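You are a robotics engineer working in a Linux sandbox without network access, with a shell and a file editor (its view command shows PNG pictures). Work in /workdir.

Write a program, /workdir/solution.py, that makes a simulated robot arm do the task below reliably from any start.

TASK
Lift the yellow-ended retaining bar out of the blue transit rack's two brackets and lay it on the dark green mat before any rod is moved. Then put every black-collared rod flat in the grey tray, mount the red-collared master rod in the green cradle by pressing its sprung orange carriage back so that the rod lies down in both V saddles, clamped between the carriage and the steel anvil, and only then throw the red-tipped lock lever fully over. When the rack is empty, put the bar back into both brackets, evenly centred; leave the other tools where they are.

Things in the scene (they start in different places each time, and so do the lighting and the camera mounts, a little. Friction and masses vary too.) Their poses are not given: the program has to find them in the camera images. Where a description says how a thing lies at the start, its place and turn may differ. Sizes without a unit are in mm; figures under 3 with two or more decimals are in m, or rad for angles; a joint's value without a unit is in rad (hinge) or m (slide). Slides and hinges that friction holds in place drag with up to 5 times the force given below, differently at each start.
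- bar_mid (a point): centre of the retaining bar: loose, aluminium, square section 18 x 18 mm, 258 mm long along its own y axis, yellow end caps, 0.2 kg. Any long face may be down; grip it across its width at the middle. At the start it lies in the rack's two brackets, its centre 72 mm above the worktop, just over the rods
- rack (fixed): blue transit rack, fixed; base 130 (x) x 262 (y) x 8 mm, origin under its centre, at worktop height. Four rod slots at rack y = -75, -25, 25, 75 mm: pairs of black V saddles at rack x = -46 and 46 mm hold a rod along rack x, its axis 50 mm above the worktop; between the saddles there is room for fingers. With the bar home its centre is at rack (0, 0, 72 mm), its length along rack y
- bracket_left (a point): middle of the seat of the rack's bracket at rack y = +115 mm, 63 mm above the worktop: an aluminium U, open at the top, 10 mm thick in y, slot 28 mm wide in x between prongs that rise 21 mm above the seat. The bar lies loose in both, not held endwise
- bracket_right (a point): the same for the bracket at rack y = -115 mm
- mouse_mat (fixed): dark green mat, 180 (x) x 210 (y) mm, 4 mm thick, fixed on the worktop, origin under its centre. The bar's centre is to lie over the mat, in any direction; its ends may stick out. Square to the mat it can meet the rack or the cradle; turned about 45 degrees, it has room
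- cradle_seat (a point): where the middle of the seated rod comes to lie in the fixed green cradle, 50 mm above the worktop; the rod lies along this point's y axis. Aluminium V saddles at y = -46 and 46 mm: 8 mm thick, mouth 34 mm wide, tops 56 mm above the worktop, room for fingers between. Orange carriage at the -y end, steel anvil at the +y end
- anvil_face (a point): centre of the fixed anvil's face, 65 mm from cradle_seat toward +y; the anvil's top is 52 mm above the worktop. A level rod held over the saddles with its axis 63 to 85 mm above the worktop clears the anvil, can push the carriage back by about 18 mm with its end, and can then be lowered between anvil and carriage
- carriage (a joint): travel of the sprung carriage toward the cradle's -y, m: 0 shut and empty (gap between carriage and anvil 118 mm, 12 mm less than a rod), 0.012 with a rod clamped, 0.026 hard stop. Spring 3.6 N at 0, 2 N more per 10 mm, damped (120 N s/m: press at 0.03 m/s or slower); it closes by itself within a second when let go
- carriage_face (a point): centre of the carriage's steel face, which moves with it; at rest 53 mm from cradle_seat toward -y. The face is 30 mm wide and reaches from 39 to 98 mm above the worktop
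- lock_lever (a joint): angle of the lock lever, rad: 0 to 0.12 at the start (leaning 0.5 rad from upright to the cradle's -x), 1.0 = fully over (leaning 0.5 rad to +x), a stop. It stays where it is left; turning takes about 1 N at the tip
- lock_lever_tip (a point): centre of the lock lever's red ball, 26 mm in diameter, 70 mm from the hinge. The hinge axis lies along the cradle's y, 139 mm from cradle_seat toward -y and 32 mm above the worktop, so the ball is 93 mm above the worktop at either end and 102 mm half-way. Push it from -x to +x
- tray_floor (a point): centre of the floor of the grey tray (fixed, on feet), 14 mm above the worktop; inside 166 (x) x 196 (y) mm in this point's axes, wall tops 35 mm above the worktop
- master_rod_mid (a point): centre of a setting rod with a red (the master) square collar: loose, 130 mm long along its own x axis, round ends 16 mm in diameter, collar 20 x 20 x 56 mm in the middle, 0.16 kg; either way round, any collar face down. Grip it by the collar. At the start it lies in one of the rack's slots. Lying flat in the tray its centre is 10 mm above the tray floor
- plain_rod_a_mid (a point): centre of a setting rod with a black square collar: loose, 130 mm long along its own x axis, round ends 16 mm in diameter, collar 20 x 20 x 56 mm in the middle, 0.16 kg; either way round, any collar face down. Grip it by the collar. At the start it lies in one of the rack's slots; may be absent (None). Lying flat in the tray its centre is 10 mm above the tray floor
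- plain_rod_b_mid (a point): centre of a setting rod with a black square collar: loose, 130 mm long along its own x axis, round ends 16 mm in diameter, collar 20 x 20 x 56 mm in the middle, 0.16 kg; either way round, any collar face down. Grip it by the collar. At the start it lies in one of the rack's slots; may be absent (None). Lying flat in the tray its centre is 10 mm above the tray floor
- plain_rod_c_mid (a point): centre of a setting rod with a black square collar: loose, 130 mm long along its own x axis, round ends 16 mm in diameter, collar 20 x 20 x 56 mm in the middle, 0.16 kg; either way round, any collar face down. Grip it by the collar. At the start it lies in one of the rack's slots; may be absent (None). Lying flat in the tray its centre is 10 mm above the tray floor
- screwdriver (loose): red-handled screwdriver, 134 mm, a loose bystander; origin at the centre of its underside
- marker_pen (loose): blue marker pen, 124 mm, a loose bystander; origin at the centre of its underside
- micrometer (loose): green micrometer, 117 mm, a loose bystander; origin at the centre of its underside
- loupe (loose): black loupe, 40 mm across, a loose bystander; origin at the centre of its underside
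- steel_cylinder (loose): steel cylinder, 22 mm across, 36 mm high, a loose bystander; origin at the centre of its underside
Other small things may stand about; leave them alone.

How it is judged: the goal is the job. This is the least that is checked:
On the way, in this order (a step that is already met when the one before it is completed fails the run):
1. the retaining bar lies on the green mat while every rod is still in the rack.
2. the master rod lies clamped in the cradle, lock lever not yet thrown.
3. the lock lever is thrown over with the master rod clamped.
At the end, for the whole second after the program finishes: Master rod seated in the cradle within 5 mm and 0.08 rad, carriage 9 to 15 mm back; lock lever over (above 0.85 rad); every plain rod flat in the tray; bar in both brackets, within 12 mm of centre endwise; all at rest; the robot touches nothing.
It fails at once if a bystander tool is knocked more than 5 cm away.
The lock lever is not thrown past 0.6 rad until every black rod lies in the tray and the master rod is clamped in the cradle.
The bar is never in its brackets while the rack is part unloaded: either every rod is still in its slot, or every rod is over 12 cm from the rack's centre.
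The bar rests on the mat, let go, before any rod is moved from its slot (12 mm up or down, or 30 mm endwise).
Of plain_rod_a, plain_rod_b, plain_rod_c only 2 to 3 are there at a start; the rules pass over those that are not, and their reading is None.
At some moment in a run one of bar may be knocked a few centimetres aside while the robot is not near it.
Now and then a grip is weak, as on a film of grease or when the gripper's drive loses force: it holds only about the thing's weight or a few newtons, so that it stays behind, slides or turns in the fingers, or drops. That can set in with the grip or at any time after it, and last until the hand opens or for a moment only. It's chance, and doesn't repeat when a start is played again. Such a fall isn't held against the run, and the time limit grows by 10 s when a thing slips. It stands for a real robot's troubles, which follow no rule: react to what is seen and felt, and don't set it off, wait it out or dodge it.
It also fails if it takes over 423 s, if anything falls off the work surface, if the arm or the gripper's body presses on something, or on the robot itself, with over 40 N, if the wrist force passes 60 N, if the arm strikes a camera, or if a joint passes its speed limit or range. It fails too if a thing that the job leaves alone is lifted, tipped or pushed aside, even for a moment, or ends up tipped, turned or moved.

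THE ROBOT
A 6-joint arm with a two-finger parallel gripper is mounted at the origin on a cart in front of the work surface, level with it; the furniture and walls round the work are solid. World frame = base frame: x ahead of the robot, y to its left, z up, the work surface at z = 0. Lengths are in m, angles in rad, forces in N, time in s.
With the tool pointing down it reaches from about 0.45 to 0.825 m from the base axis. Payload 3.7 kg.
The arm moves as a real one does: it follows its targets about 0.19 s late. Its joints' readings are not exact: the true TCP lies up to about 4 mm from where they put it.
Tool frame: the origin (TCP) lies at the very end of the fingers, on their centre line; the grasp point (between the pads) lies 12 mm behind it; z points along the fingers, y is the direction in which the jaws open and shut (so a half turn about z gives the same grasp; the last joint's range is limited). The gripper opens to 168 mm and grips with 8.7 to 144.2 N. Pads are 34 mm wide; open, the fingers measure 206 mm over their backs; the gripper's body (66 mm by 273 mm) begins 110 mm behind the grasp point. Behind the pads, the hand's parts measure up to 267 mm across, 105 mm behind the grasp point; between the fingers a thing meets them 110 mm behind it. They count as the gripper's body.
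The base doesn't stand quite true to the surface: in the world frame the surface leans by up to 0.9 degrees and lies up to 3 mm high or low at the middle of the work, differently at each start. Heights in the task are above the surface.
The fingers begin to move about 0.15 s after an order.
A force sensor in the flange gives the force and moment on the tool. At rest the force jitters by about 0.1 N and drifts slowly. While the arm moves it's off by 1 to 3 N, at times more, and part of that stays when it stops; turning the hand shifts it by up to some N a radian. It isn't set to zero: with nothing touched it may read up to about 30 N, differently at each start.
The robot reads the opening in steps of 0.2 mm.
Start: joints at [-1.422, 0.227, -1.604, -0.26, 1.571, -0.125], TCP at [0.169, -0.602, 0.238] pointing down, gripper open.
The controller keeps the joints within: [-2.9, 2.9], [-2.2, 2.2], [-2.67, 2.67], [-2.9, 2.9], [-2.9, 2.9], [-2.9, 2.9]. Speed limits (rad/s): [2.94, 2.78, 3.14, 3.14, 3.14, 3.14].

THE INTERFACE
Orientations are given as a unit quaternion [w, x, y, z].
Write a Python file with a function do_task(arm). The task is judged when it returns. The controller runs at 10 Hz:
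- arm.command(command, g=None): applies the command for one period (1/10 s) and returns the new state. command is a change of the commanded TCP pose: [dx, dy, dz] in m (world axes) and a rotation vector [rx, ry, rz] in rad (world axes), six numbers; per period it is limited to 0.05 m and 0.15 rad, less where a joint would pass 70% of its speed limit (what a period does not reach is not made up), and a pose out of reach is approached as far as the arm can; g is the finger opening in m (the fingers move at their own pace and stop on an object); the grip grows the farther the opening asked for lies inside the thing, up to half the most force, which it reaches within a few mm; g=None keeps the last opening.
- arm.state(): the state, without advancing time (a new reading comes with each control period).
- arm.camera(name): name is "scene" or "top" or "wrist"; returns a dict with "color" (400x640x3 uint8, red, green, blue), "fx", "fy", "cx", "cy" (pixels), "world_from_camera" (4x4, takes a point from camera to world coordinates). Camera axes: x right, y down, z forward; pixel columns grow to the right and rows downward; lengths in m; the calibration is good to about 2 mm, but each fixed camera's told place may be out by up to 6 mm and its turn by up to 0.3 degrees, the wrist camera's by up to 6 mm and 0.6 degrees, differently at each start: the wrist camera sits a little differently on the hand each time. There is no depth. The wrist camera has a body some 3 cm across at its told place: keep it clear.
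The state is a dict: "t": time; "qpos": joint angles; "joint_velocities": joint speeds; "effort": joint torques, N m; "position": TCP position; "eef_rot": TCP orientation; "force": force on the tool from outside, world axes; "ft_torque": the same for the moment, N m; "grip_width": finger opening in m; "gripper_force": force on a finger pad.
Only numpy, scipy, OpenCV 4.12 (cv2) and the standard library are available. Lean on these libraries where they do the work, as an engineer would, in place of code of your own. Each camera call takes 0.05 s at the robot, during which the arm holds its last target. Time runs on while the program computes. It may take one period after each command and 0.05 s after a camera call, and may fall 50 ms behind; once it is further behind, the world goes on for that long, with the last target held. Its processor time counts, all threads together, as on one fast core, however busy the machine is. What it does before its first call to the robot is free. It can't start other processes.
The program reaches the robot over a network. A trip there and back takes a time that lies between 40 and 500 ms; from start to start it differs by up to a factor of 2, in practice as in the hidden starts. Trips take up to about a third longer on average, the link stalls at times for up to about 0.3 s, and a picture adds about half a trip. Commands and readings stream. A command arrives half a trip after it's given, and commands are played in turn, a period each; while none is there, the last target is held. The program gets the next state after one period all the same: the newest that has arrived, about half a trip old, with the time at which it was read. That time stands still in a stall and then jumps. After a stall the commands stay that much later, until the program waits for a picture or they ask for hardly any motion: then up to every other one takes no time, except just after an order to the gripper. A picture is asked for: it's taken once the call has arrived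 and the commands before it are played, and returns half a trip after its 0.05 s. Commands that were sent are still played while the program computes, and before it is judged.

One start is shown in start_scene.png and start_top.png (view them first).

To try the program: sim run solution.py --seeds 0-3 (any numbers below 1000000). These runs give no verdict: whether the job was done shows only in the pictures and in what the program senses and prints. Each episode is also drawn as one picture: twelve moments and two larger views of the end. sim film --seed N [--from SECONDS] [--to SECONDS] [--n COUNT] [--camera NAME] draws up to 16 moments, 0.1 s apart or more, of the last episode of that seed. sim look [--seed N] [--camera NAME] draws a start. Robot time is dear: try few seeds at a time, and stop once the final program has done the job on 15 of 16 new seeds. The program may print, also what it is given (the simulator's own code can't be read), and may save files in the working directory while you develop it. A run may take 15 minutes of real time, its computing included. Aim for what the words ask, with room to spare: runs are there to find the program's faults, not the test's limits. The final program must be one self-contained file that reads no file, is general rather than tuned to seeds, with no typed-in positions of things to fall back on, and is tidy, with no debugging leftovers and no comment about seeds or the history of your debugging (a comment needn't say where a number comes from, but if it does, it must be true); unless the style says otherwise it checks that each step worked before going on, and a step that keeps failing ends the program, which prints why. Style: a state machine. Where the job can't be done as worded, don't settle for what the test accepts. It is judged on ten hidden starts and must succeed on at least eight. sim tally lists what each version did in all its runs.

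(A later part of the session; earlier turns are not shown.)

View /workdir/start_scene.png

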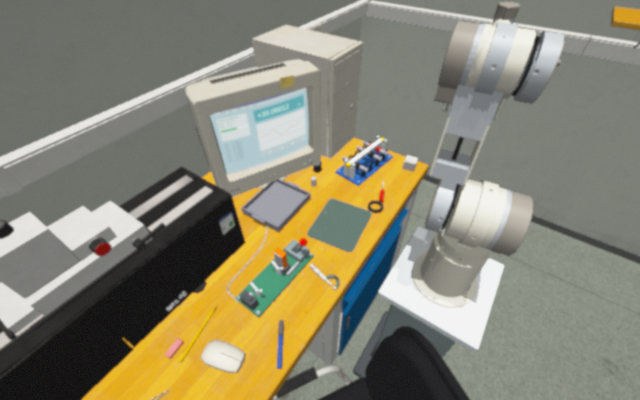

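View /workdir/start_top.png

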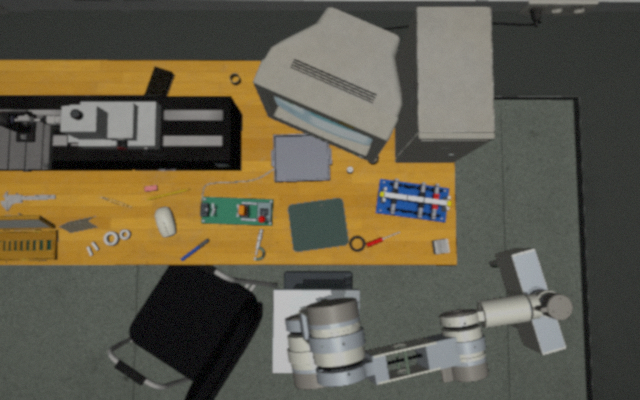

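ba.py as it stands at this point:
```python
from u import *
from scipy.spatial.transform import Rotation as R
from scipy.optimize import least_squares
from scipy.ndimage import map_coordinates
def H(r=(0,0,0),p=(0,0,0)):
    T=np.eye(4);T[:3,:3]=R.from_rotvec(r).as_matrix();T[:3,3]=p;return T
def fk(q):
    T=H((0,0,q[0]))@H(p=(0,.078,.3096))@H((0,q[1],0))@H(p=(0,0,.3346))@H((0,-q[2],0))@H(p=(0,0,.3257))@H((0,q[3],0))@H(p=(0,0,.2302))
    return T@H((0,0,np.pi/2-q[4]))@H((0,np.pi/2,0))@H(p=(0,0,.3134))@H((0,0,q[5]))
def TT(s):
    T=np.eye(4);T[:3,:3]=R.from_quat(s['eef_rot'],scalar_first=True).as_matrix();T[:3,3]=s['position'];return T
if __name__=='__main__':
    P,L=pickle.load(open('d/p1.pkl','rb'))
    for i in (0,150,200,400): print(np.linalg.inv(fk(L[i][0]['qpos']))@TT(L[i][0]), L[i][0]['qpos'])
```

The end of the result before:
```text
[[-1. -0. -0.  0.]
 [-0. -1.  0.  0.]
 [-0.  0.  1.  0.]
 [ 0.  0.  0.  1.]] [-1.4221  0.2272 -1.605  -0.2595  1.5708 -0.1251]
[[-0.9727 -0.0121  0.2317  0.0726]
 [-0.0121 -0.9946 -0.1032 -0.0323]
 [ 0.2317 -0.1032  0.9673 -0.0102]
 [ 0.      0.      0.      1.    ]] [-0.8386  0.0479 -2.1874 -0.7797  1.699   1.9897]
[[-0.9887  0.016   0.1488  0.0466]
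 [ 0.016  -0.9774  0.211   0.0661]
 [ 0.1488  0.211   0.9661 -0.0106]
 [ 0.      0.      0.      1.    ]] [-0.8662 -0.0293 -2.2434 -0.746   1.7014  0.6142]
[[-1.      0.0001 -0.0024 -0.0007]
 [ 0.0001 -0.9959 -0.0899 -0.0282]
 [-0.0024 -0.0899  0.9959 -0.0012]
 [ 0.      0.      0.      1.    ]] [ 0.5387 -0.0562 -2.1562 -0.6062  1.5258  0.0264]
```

```bash
cd /workdir; sed -i 's/np.pi\/2-q\[4\]/q[4]-np.pi\/2/; s/H((0,0,q\[5\]))/H((0,0,q[5]+np.pi))/' ba.py; python3 ba.py | head -8
cat > ba2.py <<'E'
from ba import *
import sys
P,L=pickle.load(open('d/p1.pkl','rb'))
V=[p for p in P if p['cam']=='wrist' and p['name']!='start']
X0=np.linalg.inv(TT(V[3]['state']))@V[3]['world_from_camera']
for v in V:
    Tt=v['world_from_camera']@np.linalg.inv(X0)
    def e(q):
        D=np.linalg.inv(fk(q))@Tt;return np.r_[D[:3,3],R.from_matrix(D[:3,:3]).as_rotvec()]
    v['q']=least_squares(e,v['state']['qpos']).x
    im=v['color'].astype(np.float32);v['im']=im
    v['wood']=((im[...,0]-im[...,2])/(im.sum(2)+1)>0.14)&(im[...,1]>0.62*im[...,0])&(im[...,1]<0.88*im[...,0])
    v['w']=v['state']['grip_width']
par=dict(mount=np.zeros(6),dq=np.zeros(4),surf=np.zeros(3),rack=np.array([.517,-.3215,0]),mat=np.array([.391,-.0075,.15]),tray=np.array([.612,.06,.17]),cradle=np.array([.4555,.3045,.02]),
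 drack=np.array([.065,.131,0,.008]),dmat=np.array([.09,.105,0,.004]),dtray=np.array([.087,.102,.010,.035]),dcradle=np.array([.047,.128,0,.010]),bias=np.zeros(1))
sig=dict(mount=[.01]*3+[.005]*3,dq=[float(sys.argv[1])]*4,surf=[.01,.01,.003],rack=[1]*3,mat=[1]*3,tray=[1]*3,cradle=[1]*3,drack=[1e-5]*4,dmat=[1e-5]*4,dtray=[.01,.01,.01,1e-5],dcradle=[.01,.01,1e-5,.01],bias=[1])
keys=list(par);x0=np.concatenate([par[k] for k in keys]);S=np.concatenate([sig[k] for k in keys])
def un(x):
    o={};i=0
    for k in keys:o[k]=x[i:i+len(par[k])];i+=len(par[k])
    return o
def cam(p,v):
    Sf=H(p=(.5,0,p['surf'][2]))@H((p['surf'][0],p['surf'][1],0))@H(p=(-.5,0,0))
    return dict(v,world_from_camera=np.linalg.inv(Sf)@fk(v['q']+np.r_[0,p['dq'],0])@X0@H(p['mount'][:3],p['mount'][3:]))
def w3(p,n,U):
    d=p['d'+n];Q=np.c_[U[:,0]*d[0],U[:,1]*d[1],d[2]+U[:,2]*(d[3]-d[2])];T=H((0,0,p[n][2]),(p[n][0],p[n][1],0));return Q@T[:3,:3].T+T[:3,3]
def measure(p,rng):
    obs=[]
    for vi,v in enumerate(V):
        c=cam(p,v)
        for n in('rack','mat','tray','cradle'):
            for ax in(0,1):
                for sg in(-1,1):
                    t=np.linspace(-.8,.8,25) if n=='mat' else np.linspace(-.93,.93,25)
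                    U=np.zeros((25,3));U[:,ax]=sg;U[:,1-ax]=t
                    a=proj(c,w3(p,n,U));d=np.gradient(a,axis=0);nr=np.c_[d[:,1],-d[:,0]];nr/=np.linalg.norm(nr,axis=1)[:,None]
                    if (a[12]-proj(c,w3(p,n,np.zeros((1,3))))[0])@nr[12]<0:nr=-nr
                    U1=U+[0,0,1];b=proj(c,w3(p,n,U1))
                    if (b[12]-a[12])@nr[12]>0:U=U1;a=b
                    s=np.arange(-rng-3,rng+3.01,.5)
                    for k in range(25):
                        pts=a[k]+s[:,None]*nr[k]
                        if pts.min()<1 or pts[:,0].max()>638 or pts[:,1].max()>345:continue
                        pr=np.stack([map_coordinates(v['im'][...,j],pts.T[::-1],order=1) for j in range(3)],1)
                        ch=(pr[:,0]-pr[:,2])/pr.sum(1);gr=(pr[:,1]-pr[:,0])/pr.sum(1)
                        wd=(ch>.14)&(pr[:,1]>.62*pr[:,0])&(pr[:,1]<.9*pr[:,0])
                        ins={'rack':ch<-.15,'mat':gr>.04,'cradle':gr>.08,'tray':(abs(ch)<.08)&(gr<.04)}[n]
                        ii=[i for i in range(6,len(s)-6) if wd[i:i+6].all() and not wd[i-1] and ins[i-5:i-2].all()]
                        if not ii:continue
                        i=min(ii,key=lambda i:abs(s[i]))
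                        g=np.abs(np.diff(pr[i-4:i+4].sum(1)))**2
                        e=(g*(s[i-4:i+3]+.25)).sum()/g.sum()
                        obs.append((vi,n,U[k],a[k]+e*nr[k],nr[k]))
    G={}
    for vi,n,U,q,nr in obs:G.setdefault((vi,n),[]).append(np.r_[U,q,nr])
    return {k:np.array(a) for k,a in G.items()}
def res(x,G,split=False):
    p=un(x);C=[cam(p,v) for v in V]
    r={k:((proj(C[k[0]],w3(p,k[1],a[:,:3]))-a[:,3:5])*a[:,5:]).sum(1)+p['bias'][0] for k,a in G.items()}
    if split:return r
    r=np.concatenate(list(r.values()));r=np.sign(r)*np.sqrt(np.log1p((r/.5)**2))*.5
    return np.r_[r,(x-x0)/S]
x=x0.copy()
for rng in(22,10,4,2):
    G=measure(un(x),rng);x=least_squares(res,x,args=(G,),x_scale=np.minimum(S,.01)).x
r=res(x,G,True)
print('rms',np.sqrt(np.median(np.concatenate(list(r.values()))**2)))
for k,a in r.items():print(V[k[0]]['name'],k[1],len(a),round(np.median(abs(a)),2),end=' | ')
print()
for k,a in un(x).items():print(k,a)
p=un(x);pickle.dump((p,[cam(p,v) for v in V],X0@H(p['mount'][:3],p['mount'][3:])),open('d/ba.pkl','wb'))
E
python3 ba2.py 1e-6; python3 ba2.py .004
```

```text
[[ 1. -0. -0. -0.]
 [ 0.  1.  0. -0.]
 [ 0. -0.  1.  0.]
 [ 0.  0.  0.  1.]] [-1.4221  0.2272 -1.605  -0.2595  1.5708 -0.1251]
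[[ 1.  0.  0.  0.]
 [-0.  1.  0.  0.]
 [-0. -0.  1.  0.]
 [ 0.  0.  0.  1.]] [-0.8386  0.0479 -2.1874 -0.7797  1.699   1.9897]
rms 0.1975553060439123
a rack 43 0.21 | a mat 44 0.16 | a tray 9 0.44 | rack1 rack 58 0.16 | rack1 mat 11 0.25 | rack1 tray 25 0.1 | rack2 rack 51 0.22 | rack2 mat 20 0.22 | rack2 tray 25 0.07 | rack3 rack 38 0.28 | rack4 rack 39 0.3 | rack4 mat 26 0.29 | rack4 tray 6 1.0 | mat rack 29 0.21 | mat mat 47 0.14 | mat tray 41 0.22 | mat cradle 48 0.34 | tray rack 20 0.45 | tray mat 15 0.56 | tray tray 75 0.22 | tray cradle 31 0.26 | cr1 mat 24 0.11 | cr1 tray 40 0.42 | cr1 cradle 50 0.21 | cr2 mat 11 0.05 | cr2 tray 26 0.22 | cr2 cradle 58 0.2 | cr3 tray 13 0.13 | cr3 cradle 69 0.15 | cr4 tray 14 0.4 | cr4 cradle 55 0.14 | cr5 tray 17 0.09 | cr5 cradle 60 0.21 | 
mount [ 0.0008  0.0094  0.0085 -0.0036 -0.0035 -0.0006]
dq [-0.  0. -0. -0.]
surf [0.0086 0.0038 0.0029]
rack [ 0.5141 -0.3218 -0.0176]
mat [ 0.3903 -0.0059  0.1345]
tray [0.6143 0.0619 0.1769]
cradle [0.4521 0.3022 0.0091]
drack [0.065 0.131 0.    0.008]
dmat [0.09  0.105 0.    0.004]
dtray [0.0882 0.1034 0.0089 0.035 ]
dcradle [0.0504 0.1323 0.     0.0069]
bias [-0.413]
rms 0.18123066084036052
a rack 43 0.29 | a mat 45 0.13 | a tray 9 0.14 | rack1 rack 49 0.22 | rack1 mat 10 0.12 | rack1 tray 25 0.1 | rack2 rack 48 0.18 | rack2 mat 20 0.04 | rack2 tray 25 0.05 | rack3 rack 55 0.31 | rack4 rack 22 0.38 | rack4 mat 25 0.11 | rack4 tray 5 0.38 | mat rack 33 0.26 | mat mat 46 0.19 | mat tray 41 0.25 | mat cradle 39 0.22 | tray rack 16 0.45 | tray mat 17 0.43 | tray tray 75 0.22 | tray cradle 32 0.34 | cr1 mat 19 0.2 | cr1 tray 40 0.4 | cr1 cradle 49 0.12 | cr2 mat 11 0.1 | cr2 tray 26 0.23 | cr2 cradle 53 0.13 | cr3 tray 13 0.23 | cr3 cradle 71 0.16 | cr4 tray 14 0.31 | cr4 cradle 57 0.13 | cr5 tray 17 0.1 | cr5 cradle 69 0.17 | 
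mount [ 0.0012  0.0069  0.0099 -0.0026 -0.0037  0.0002]
dq [-0.0011 -0.0001 -0.0019 -0.0019]
surf [0.0084 0.0009 0.0021]
rack [ 0.5145 -0.3234 -0.0205]
mat [ 0.3911 -0.0068  0.1328]
tray [0.6156 0.0607 0.1747]
cradle [0.4536 0.3019 0.007 ]
drack [0.065 0.131 0.    0.008]
dmat [0.09  0.105 0.    0.004]
dtray [0.0883 0.1035 0.0092 0.035 ]
dcradle [0.0503 0.1323 0.     0.0077]
bias [-0.2479]
```

```bash
cd /workdir; cat > t.py <<'E'
from ba import *
p,C,X=pickle.load(open('d/ba.pkl','rb'));D={c['name']:c for c in C}
def z(k,x,y,w=160,h=100,f=6):
    return cv2.resize(bgr(D[k])[y:y+h,x:x+w],None,fx=f,fy=f,interpolation=cv2.INTER_CUBIC)
Tc=H((0,0,p['cradle'][2]),(*p['cradle'][:2],0));Ti=np.linalg.inv(Tc)
# ball
ob=[]
for k in('mat','cr1','cr5'):
    im=D[k]['im'];m=((im[...,0]>2*im[...,1])&(im[...,0]>2*im[...,2])&(im[...,1]<1.3*im[...,2])).astype(np.uint8)
    n,l,st,ce=cv2.connectedComponentsWithStats(m);i=1+np.argmax(st[1:,4]);ob.append((D[k],ce[i]));print(st[i])
b=tri(*ob);print('ball',Ti@np.r_[b,1],[proj(c,b)-u for c,u in ob])
s=(Ti@np.r_[b,1])[1]+.139
def draw(k,x,y):
    im=z(k,x,y)
    def pl(Q,col):
        Q=np.array(Q,float)/1000+[0,s,0];u=(proj(D[k],Q@Tc[:3,:3].T+Tc[:3,3])-[x,y]+.5)*6-.5
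        cv2.polylines(im,[np.int32(u)],True,col,1)
    for yy in(-46,46):
        for sg in(-1,1):pl([(sg*17,yy-4,56),(sg*17,yy+4,56)],(0,0,255))
        pl([(0,yy-4,38.7),(0,yy+4,38.7)],(0,0,255))
    pl([(-15,-53,39),(15,-53,39),(15,-53,98),(-15,-53,98)],(255,0,0))
    pl([(-8,65,52),(8,65,52),(8,65,36),(-8,65,36)],(255,0,255))
    return im
a=[draw('cr2',185,150),draw('cr2',320,160),draw('cr3',290,50),draw('cr5',220,130),draw('cr1',165,150),draw('cr1',280,150),draw('cr5',220,240),draw('cr3',290,205)]
cv2.imwrite('m.png',np.vstack([np.hstack(a[k:k+2]) for k in (0,2,4,6)]))
E
python3 t.py
```

View /workdir/m.png

```text
[ 78 229  34  30 778]
[412 225  31  30 725]
[ 297   54   39   41 1282]
ball [-0.0278 -0.1033  0.0975  1.    ] [array([0.0323, 0.0238]), array([ 0.0382, -0.0279]), array([0.0021, 0.0858])]
```

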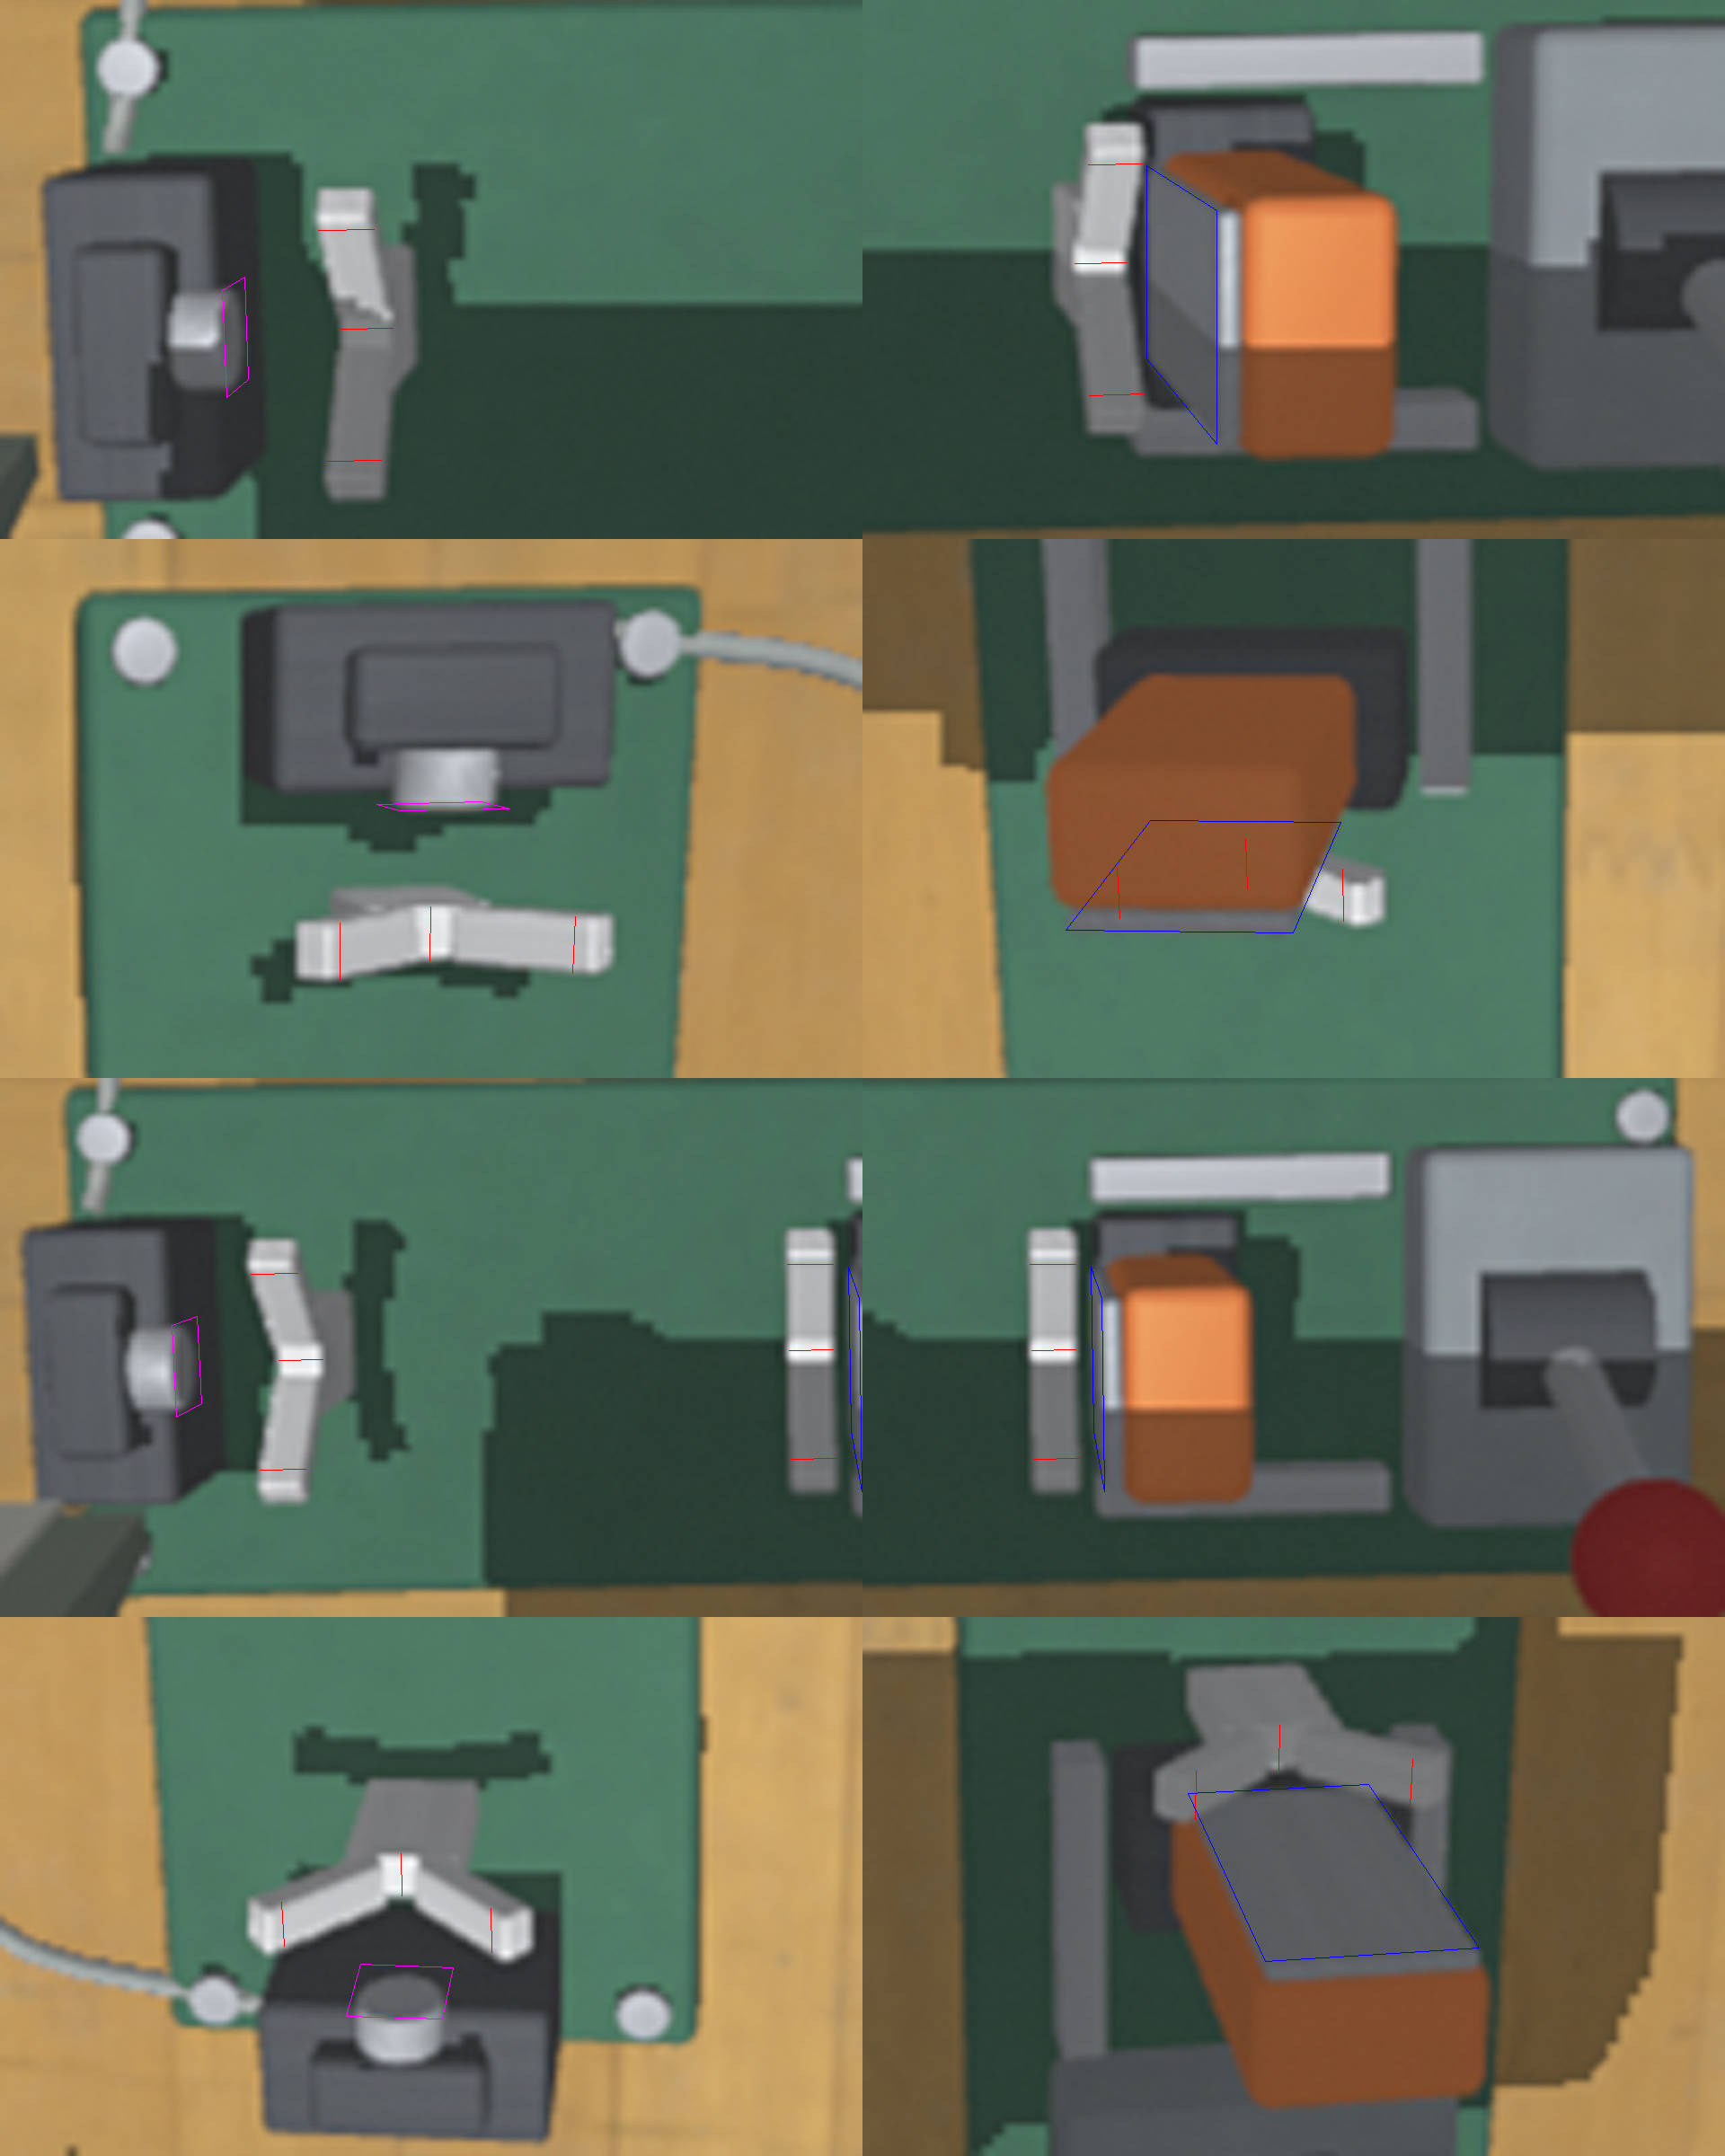

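```bash
cd /workdir; cat > t.py <<'E'
from ba import *
p,C,X=pickle.load(open('d/ba.pkl','rb'));D={c['name']:c for c in C}
print(X)
c=dict(C[0],world_from_camera=X)
def ony(uv,y):
    o,d=ray(c,uv);return (o+d*(y-o[1])/d[1])*1000
f=lambda a,ox,oy:(ox+a[0]/6-.42,oy+a[1]/6-.42)
def pair(n,l,r):
    l=f(l,70,215);r=f((r[0]-960,r[1]),460,215)
    print(n,ony(l,-.084),ony(r,.084),onz(c,l,0)*1000,onz(c,r,0)*1000)
pair('front inner',(728,97),(1097,87));pair('rear',(760,390),(1063,375));pair('outer',(548,87),(1283,71));pair('bend',(473,422),(1452,405));pair('rearlow',(540,779),(1380,779));pair('groove',(683,243),(1140,240))
def z(k,x,y,w=160,h=130,f=6): return cv2.resize(bgr(D[k])[y:y+h,x:x+w],None,fx=f,fy=f,interpolation=cv2.INTER_CUBIC)
a=[z('cr3',60,215),z('cr1',460,215),z('cr4',270,215),z('rack2',260,215)]
cv2.imwrite('m.png',np.vstack([np.hstack(a[k:k+2]) for k in (0,2)]))
print('tower',onz(D['rack1'],(943-640,68),0),onz(D['rack1'],(1166-640,69),0),onz(D['rack2'],(1627-1280,58),0),onz(D['rack3'],(160,203),0))
print('mach',onz(D['tray'],(92,192),0),onz(D['cr1'],(974-640,56),0),onz(D['cr1'],(0,56),0),onz(D['cr2'],(1669-1280,38),0))
print('led',tri((D['tray'],(540,123)),(D['rack1'],(730-640,15))), 'mon corner',tri((D['rack1'],(830-640,62)),(D['rack2'],(1513-1280,47)),(D['tray'],(605,157))))
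E
python3 t.py
```

View /workdir/m.png

```text
[[-0.0077 -0.9589 -0.2837  0.1009]
 [ 0.9999 -0.0098  0.006  -0.0128]
 [-0.0085 -0.2837  0.9589 -0.218 ]
 [ 0.      0.      0.      1.    ]]
front inner [ 15.8558 -84.      -0.7208] [14.9815 84.     -0.6038] [ 15.5736 -84.2361   0.    ] [14.7427 84.2689  0.    ]
rear [-15.6298 -84.      -0.1696] [-15.8634  84.      -0.4764] [-15.7205 -84.0554   0.    ] [-16.1192  84.2121   0.    ]
outer [ 33.276  -84.     -42.7135] [ 29.539  84.    -34.326] [  16.7897 -101.3437    0.    ] [ 16.1968 102.0936   0.    ]
bend [ 15.7787 -84.     -63.1188] [ 15.3177  84.     -63.6132] [ -18.9231 -113.0055    0.    ] [-19.9579 123.8917   0.    ]
rearlow [-15.9946 -84.     -60.3618] [-16.7864  84.     -62.4665] [ -60.766  -111.2535   -0.    ] [-64.0637 122.8838   0.    ]
groove [  8.2731 -84.     -17.1883] [  4.7904  84.     -13.2686] [  0.3421 -90.0922   0.    ] [-1.4405 90.2747  0.    ]
tower [ 0.6259 -0.2993  0.    ] [ 0.6239 -0.5204  0.    ] [ 0.626  -0.3001  0.    ] [ 0.6299 -0.2933  0.    ]
mach [0.5872 0.2992 0.    ] [0.5988 0.27   0.    ] [0.6009 0.611  0.    ] [0.6006 0.2645 0.    ]
led [ 0.6437 -0.1374  0.0831] mon corner [ 0.6138 -0.2086  0.0652]
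```

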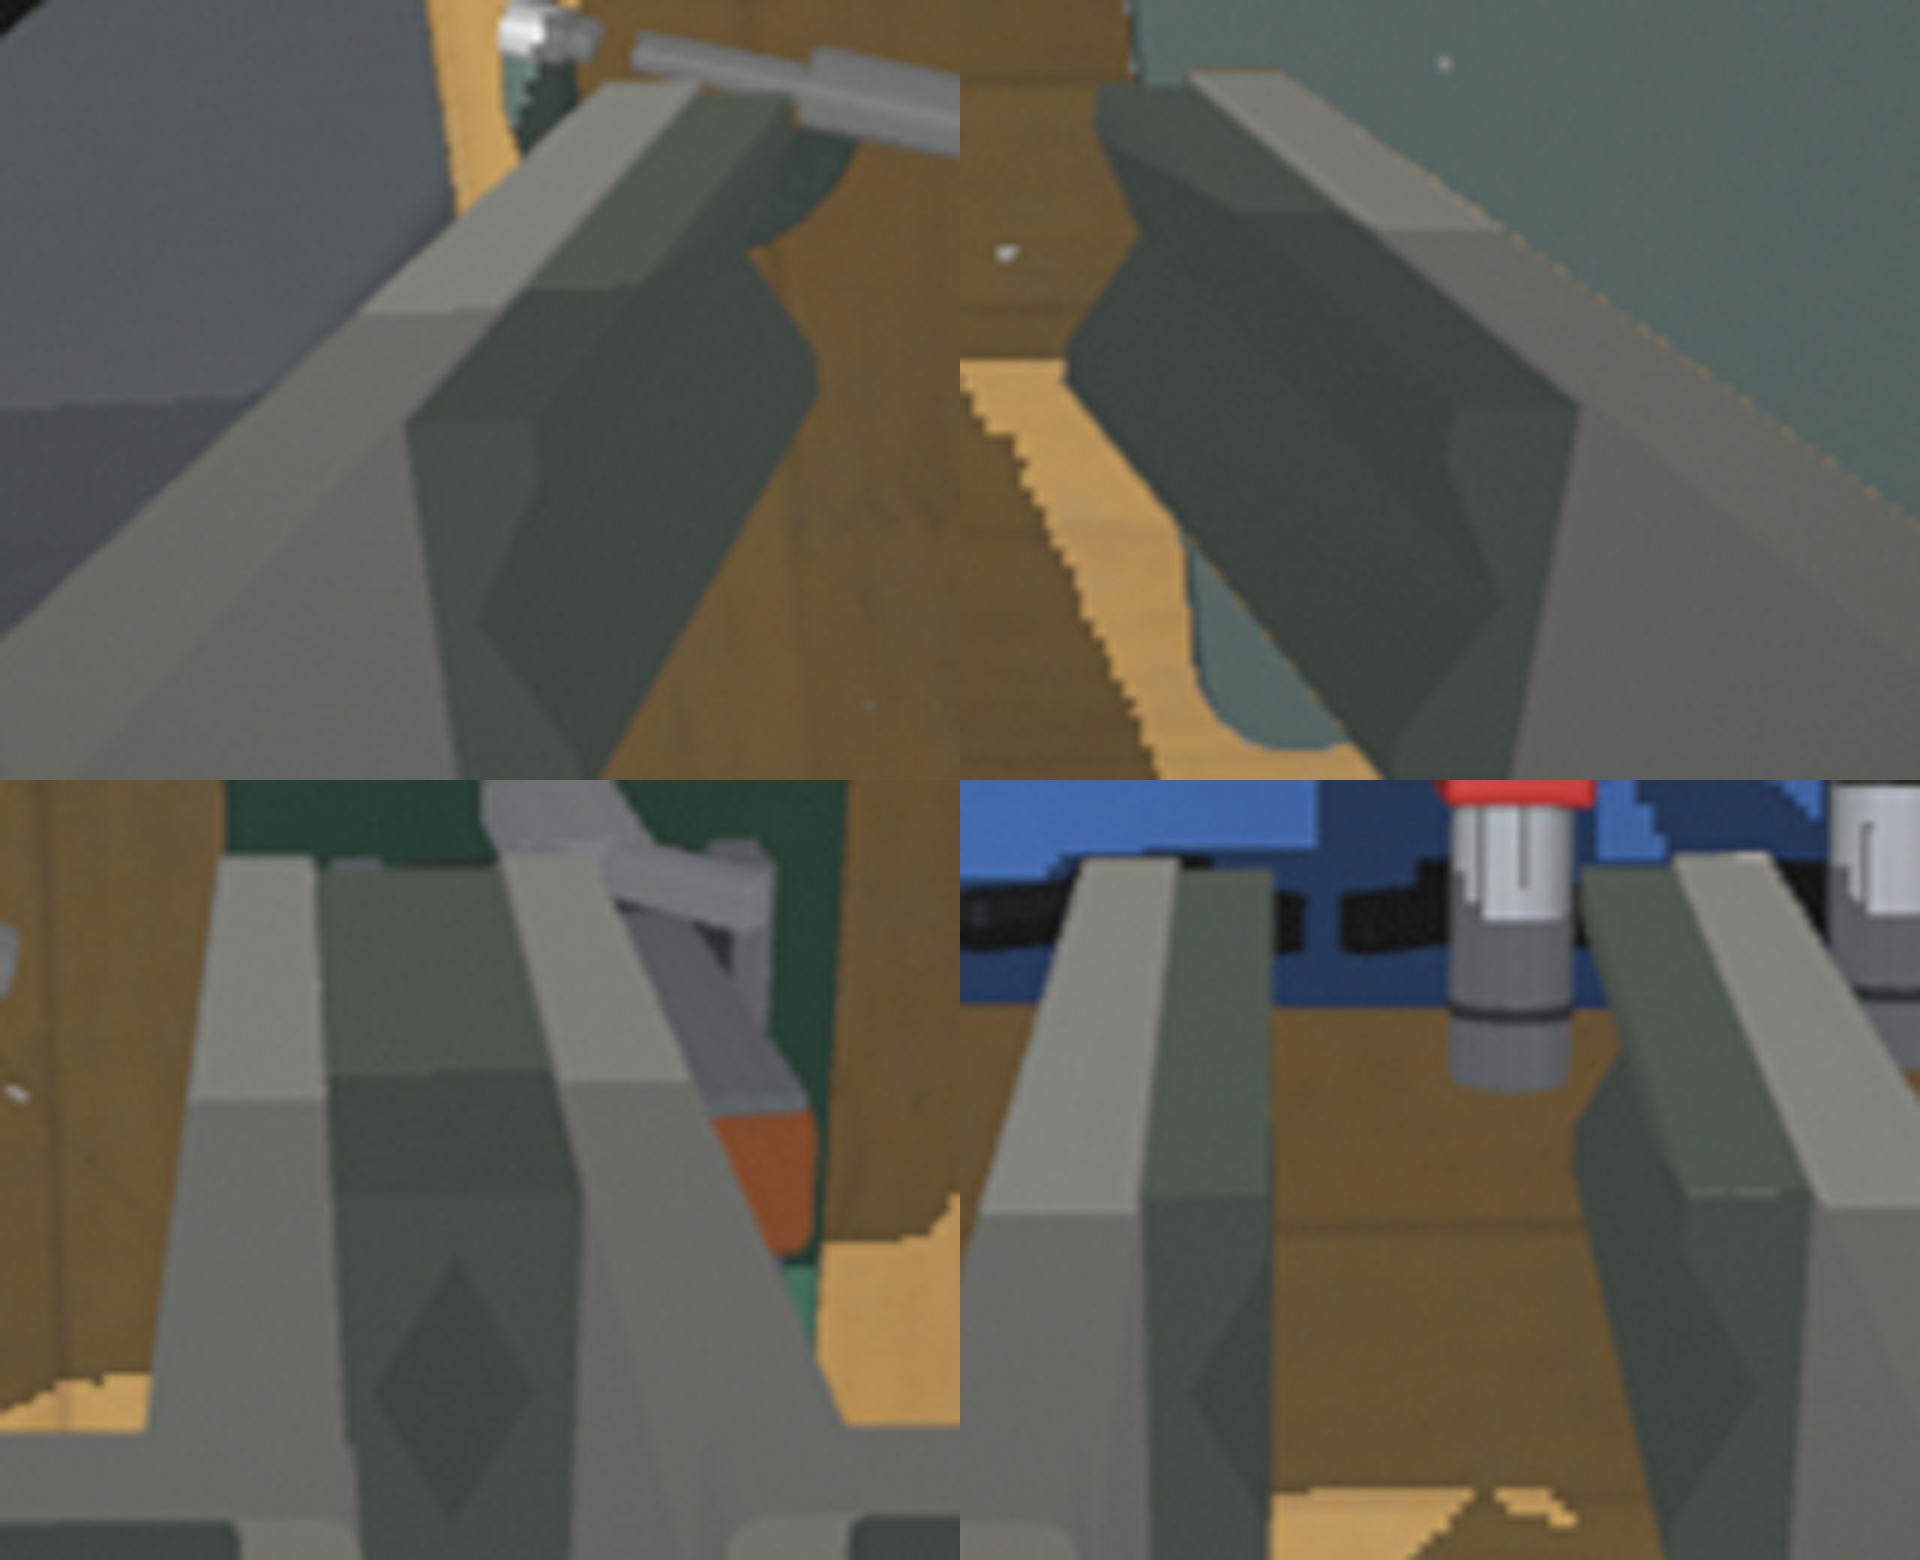

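```bash
cd /workdir; for s in $(seq 2 17); do sim look --seed $s --camera wrist >/dev/null; done; python3 -c "
import cv2,numpy as np
ims=[cv2.imread(f'pics/look_{i}.png') for i in range(8,24)]
for i in ims:
  f=i[...,::-1].astype(float);w=((f[...,0]-f[...,2])/f.sum(2)>.15)&(f[...,0]>0)
  m=np.median(f[w],0);print(m,np.round((m[0]-m[2])/m.sum(),3),np.round(m[1]/m[0],3),np.percentile(f[w][:,0],[3,90]),np.median(f[370:395,200:440].reshape(-1,3),0), np.percentile(f[190:330,:80].max(2),[2,8]))
c=[i[100:,:420] for i in ims]
cv2.imwrite('m.png',np.vstack([np.hstack(c[k:k+4]) for k in (0,4,8,12)]))"
```

View /workdir/m.png

```text
[228. 186. 111.] 0.223 0.816 [ 73. 235.] [99. 98. 93.] [20. 27.]
[224. 182. 109.] 0.223 0.812 [ 86. 230.] [114. 112. 106.] [28. 40.]
[232. 190. 112.] 0.225 0.819 [ 77. 239.] [105. 104.  99.] [35. 84.]
[243. 215. 128.] 0.196 0.885 [ 78. 245.] [116. 114. 106.] [65. 91.]
[222. 179. 107.] 0.226 0.806 [ 74. 229.] [108. 108. 102.] [19. 26.]
[221. 175. 105.] 0.232 0.792 [ 68. 227.] [94. 93. 89.] [21. 70.]
[241. 206. 122.] 0.209 0.855 [ 86. 243.] [118. 113. 105.] [24. 92.]
[224. 181. 109.] 0.224 0.808 [ 89. 229.] [104. 103.  98.] [27. 35.]
[195. 151.  90.] 0.241 0.774 [ 89. 204.] [128. 126. 116.] [24. 58.]
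[211. 161.  98.] 0.24 0.763 [ 87. 226.] [117. 115. 111.] [26. 76.]
[231. 193. 115.] 0.215 0.835 [ 81.  236.5] [115. 115. 111.] [ 92.98 102.  ]
[220. 178. 107.] 0.224 0.809 [ 96. 226.] [125. 125. 119.] [42. 50.]
[185.5 143.   87. ] 0.237 0.771 [ 84. 204.] [113. 111. 105.] [27. 88.]
[227. 184. 110.] 0.225 0.811 [ 90. 233.] [115. 114. 108.] [48. 61.]
[227. 185. 111.] 0.222 0.815 [ 82. 232.] [111. 110. 105.] [34. 81.]
[228. 182. 107.] 0.234 0.798 [ 83. 233.] [119. 117. 107.] [23. 39.]
```

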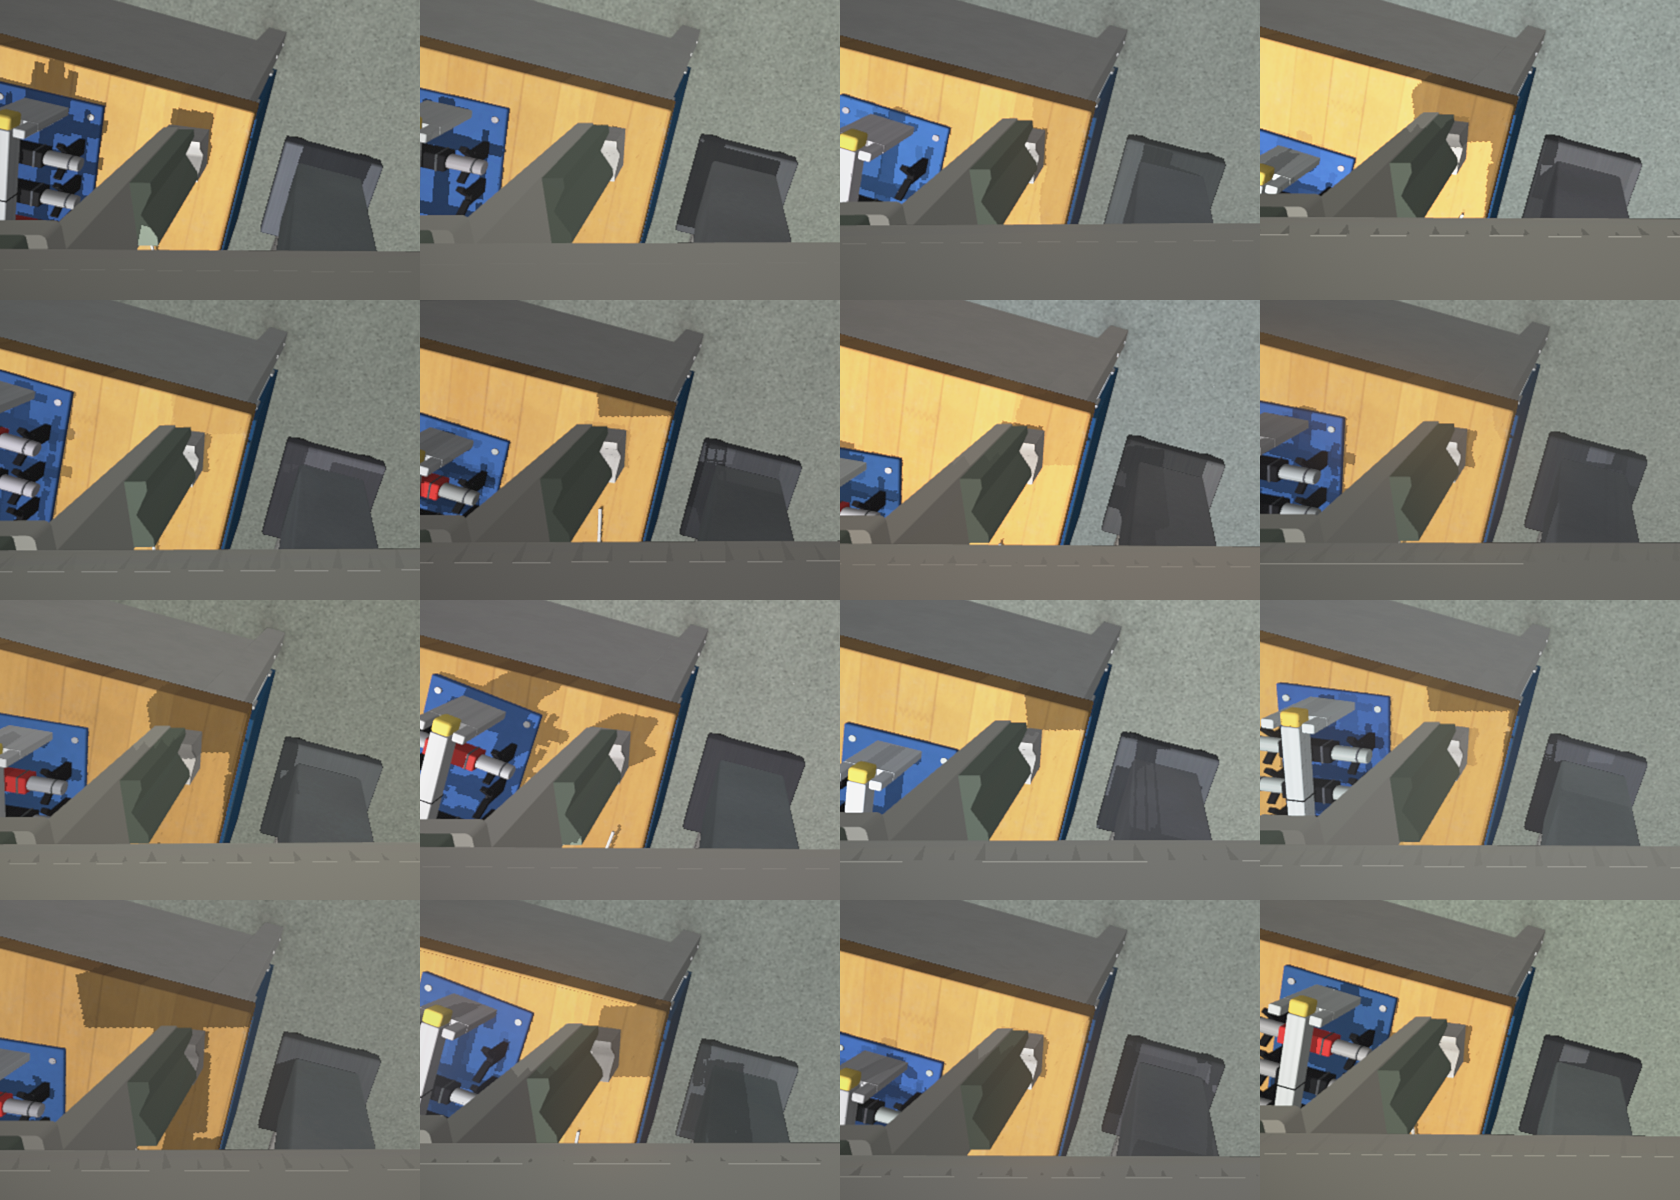

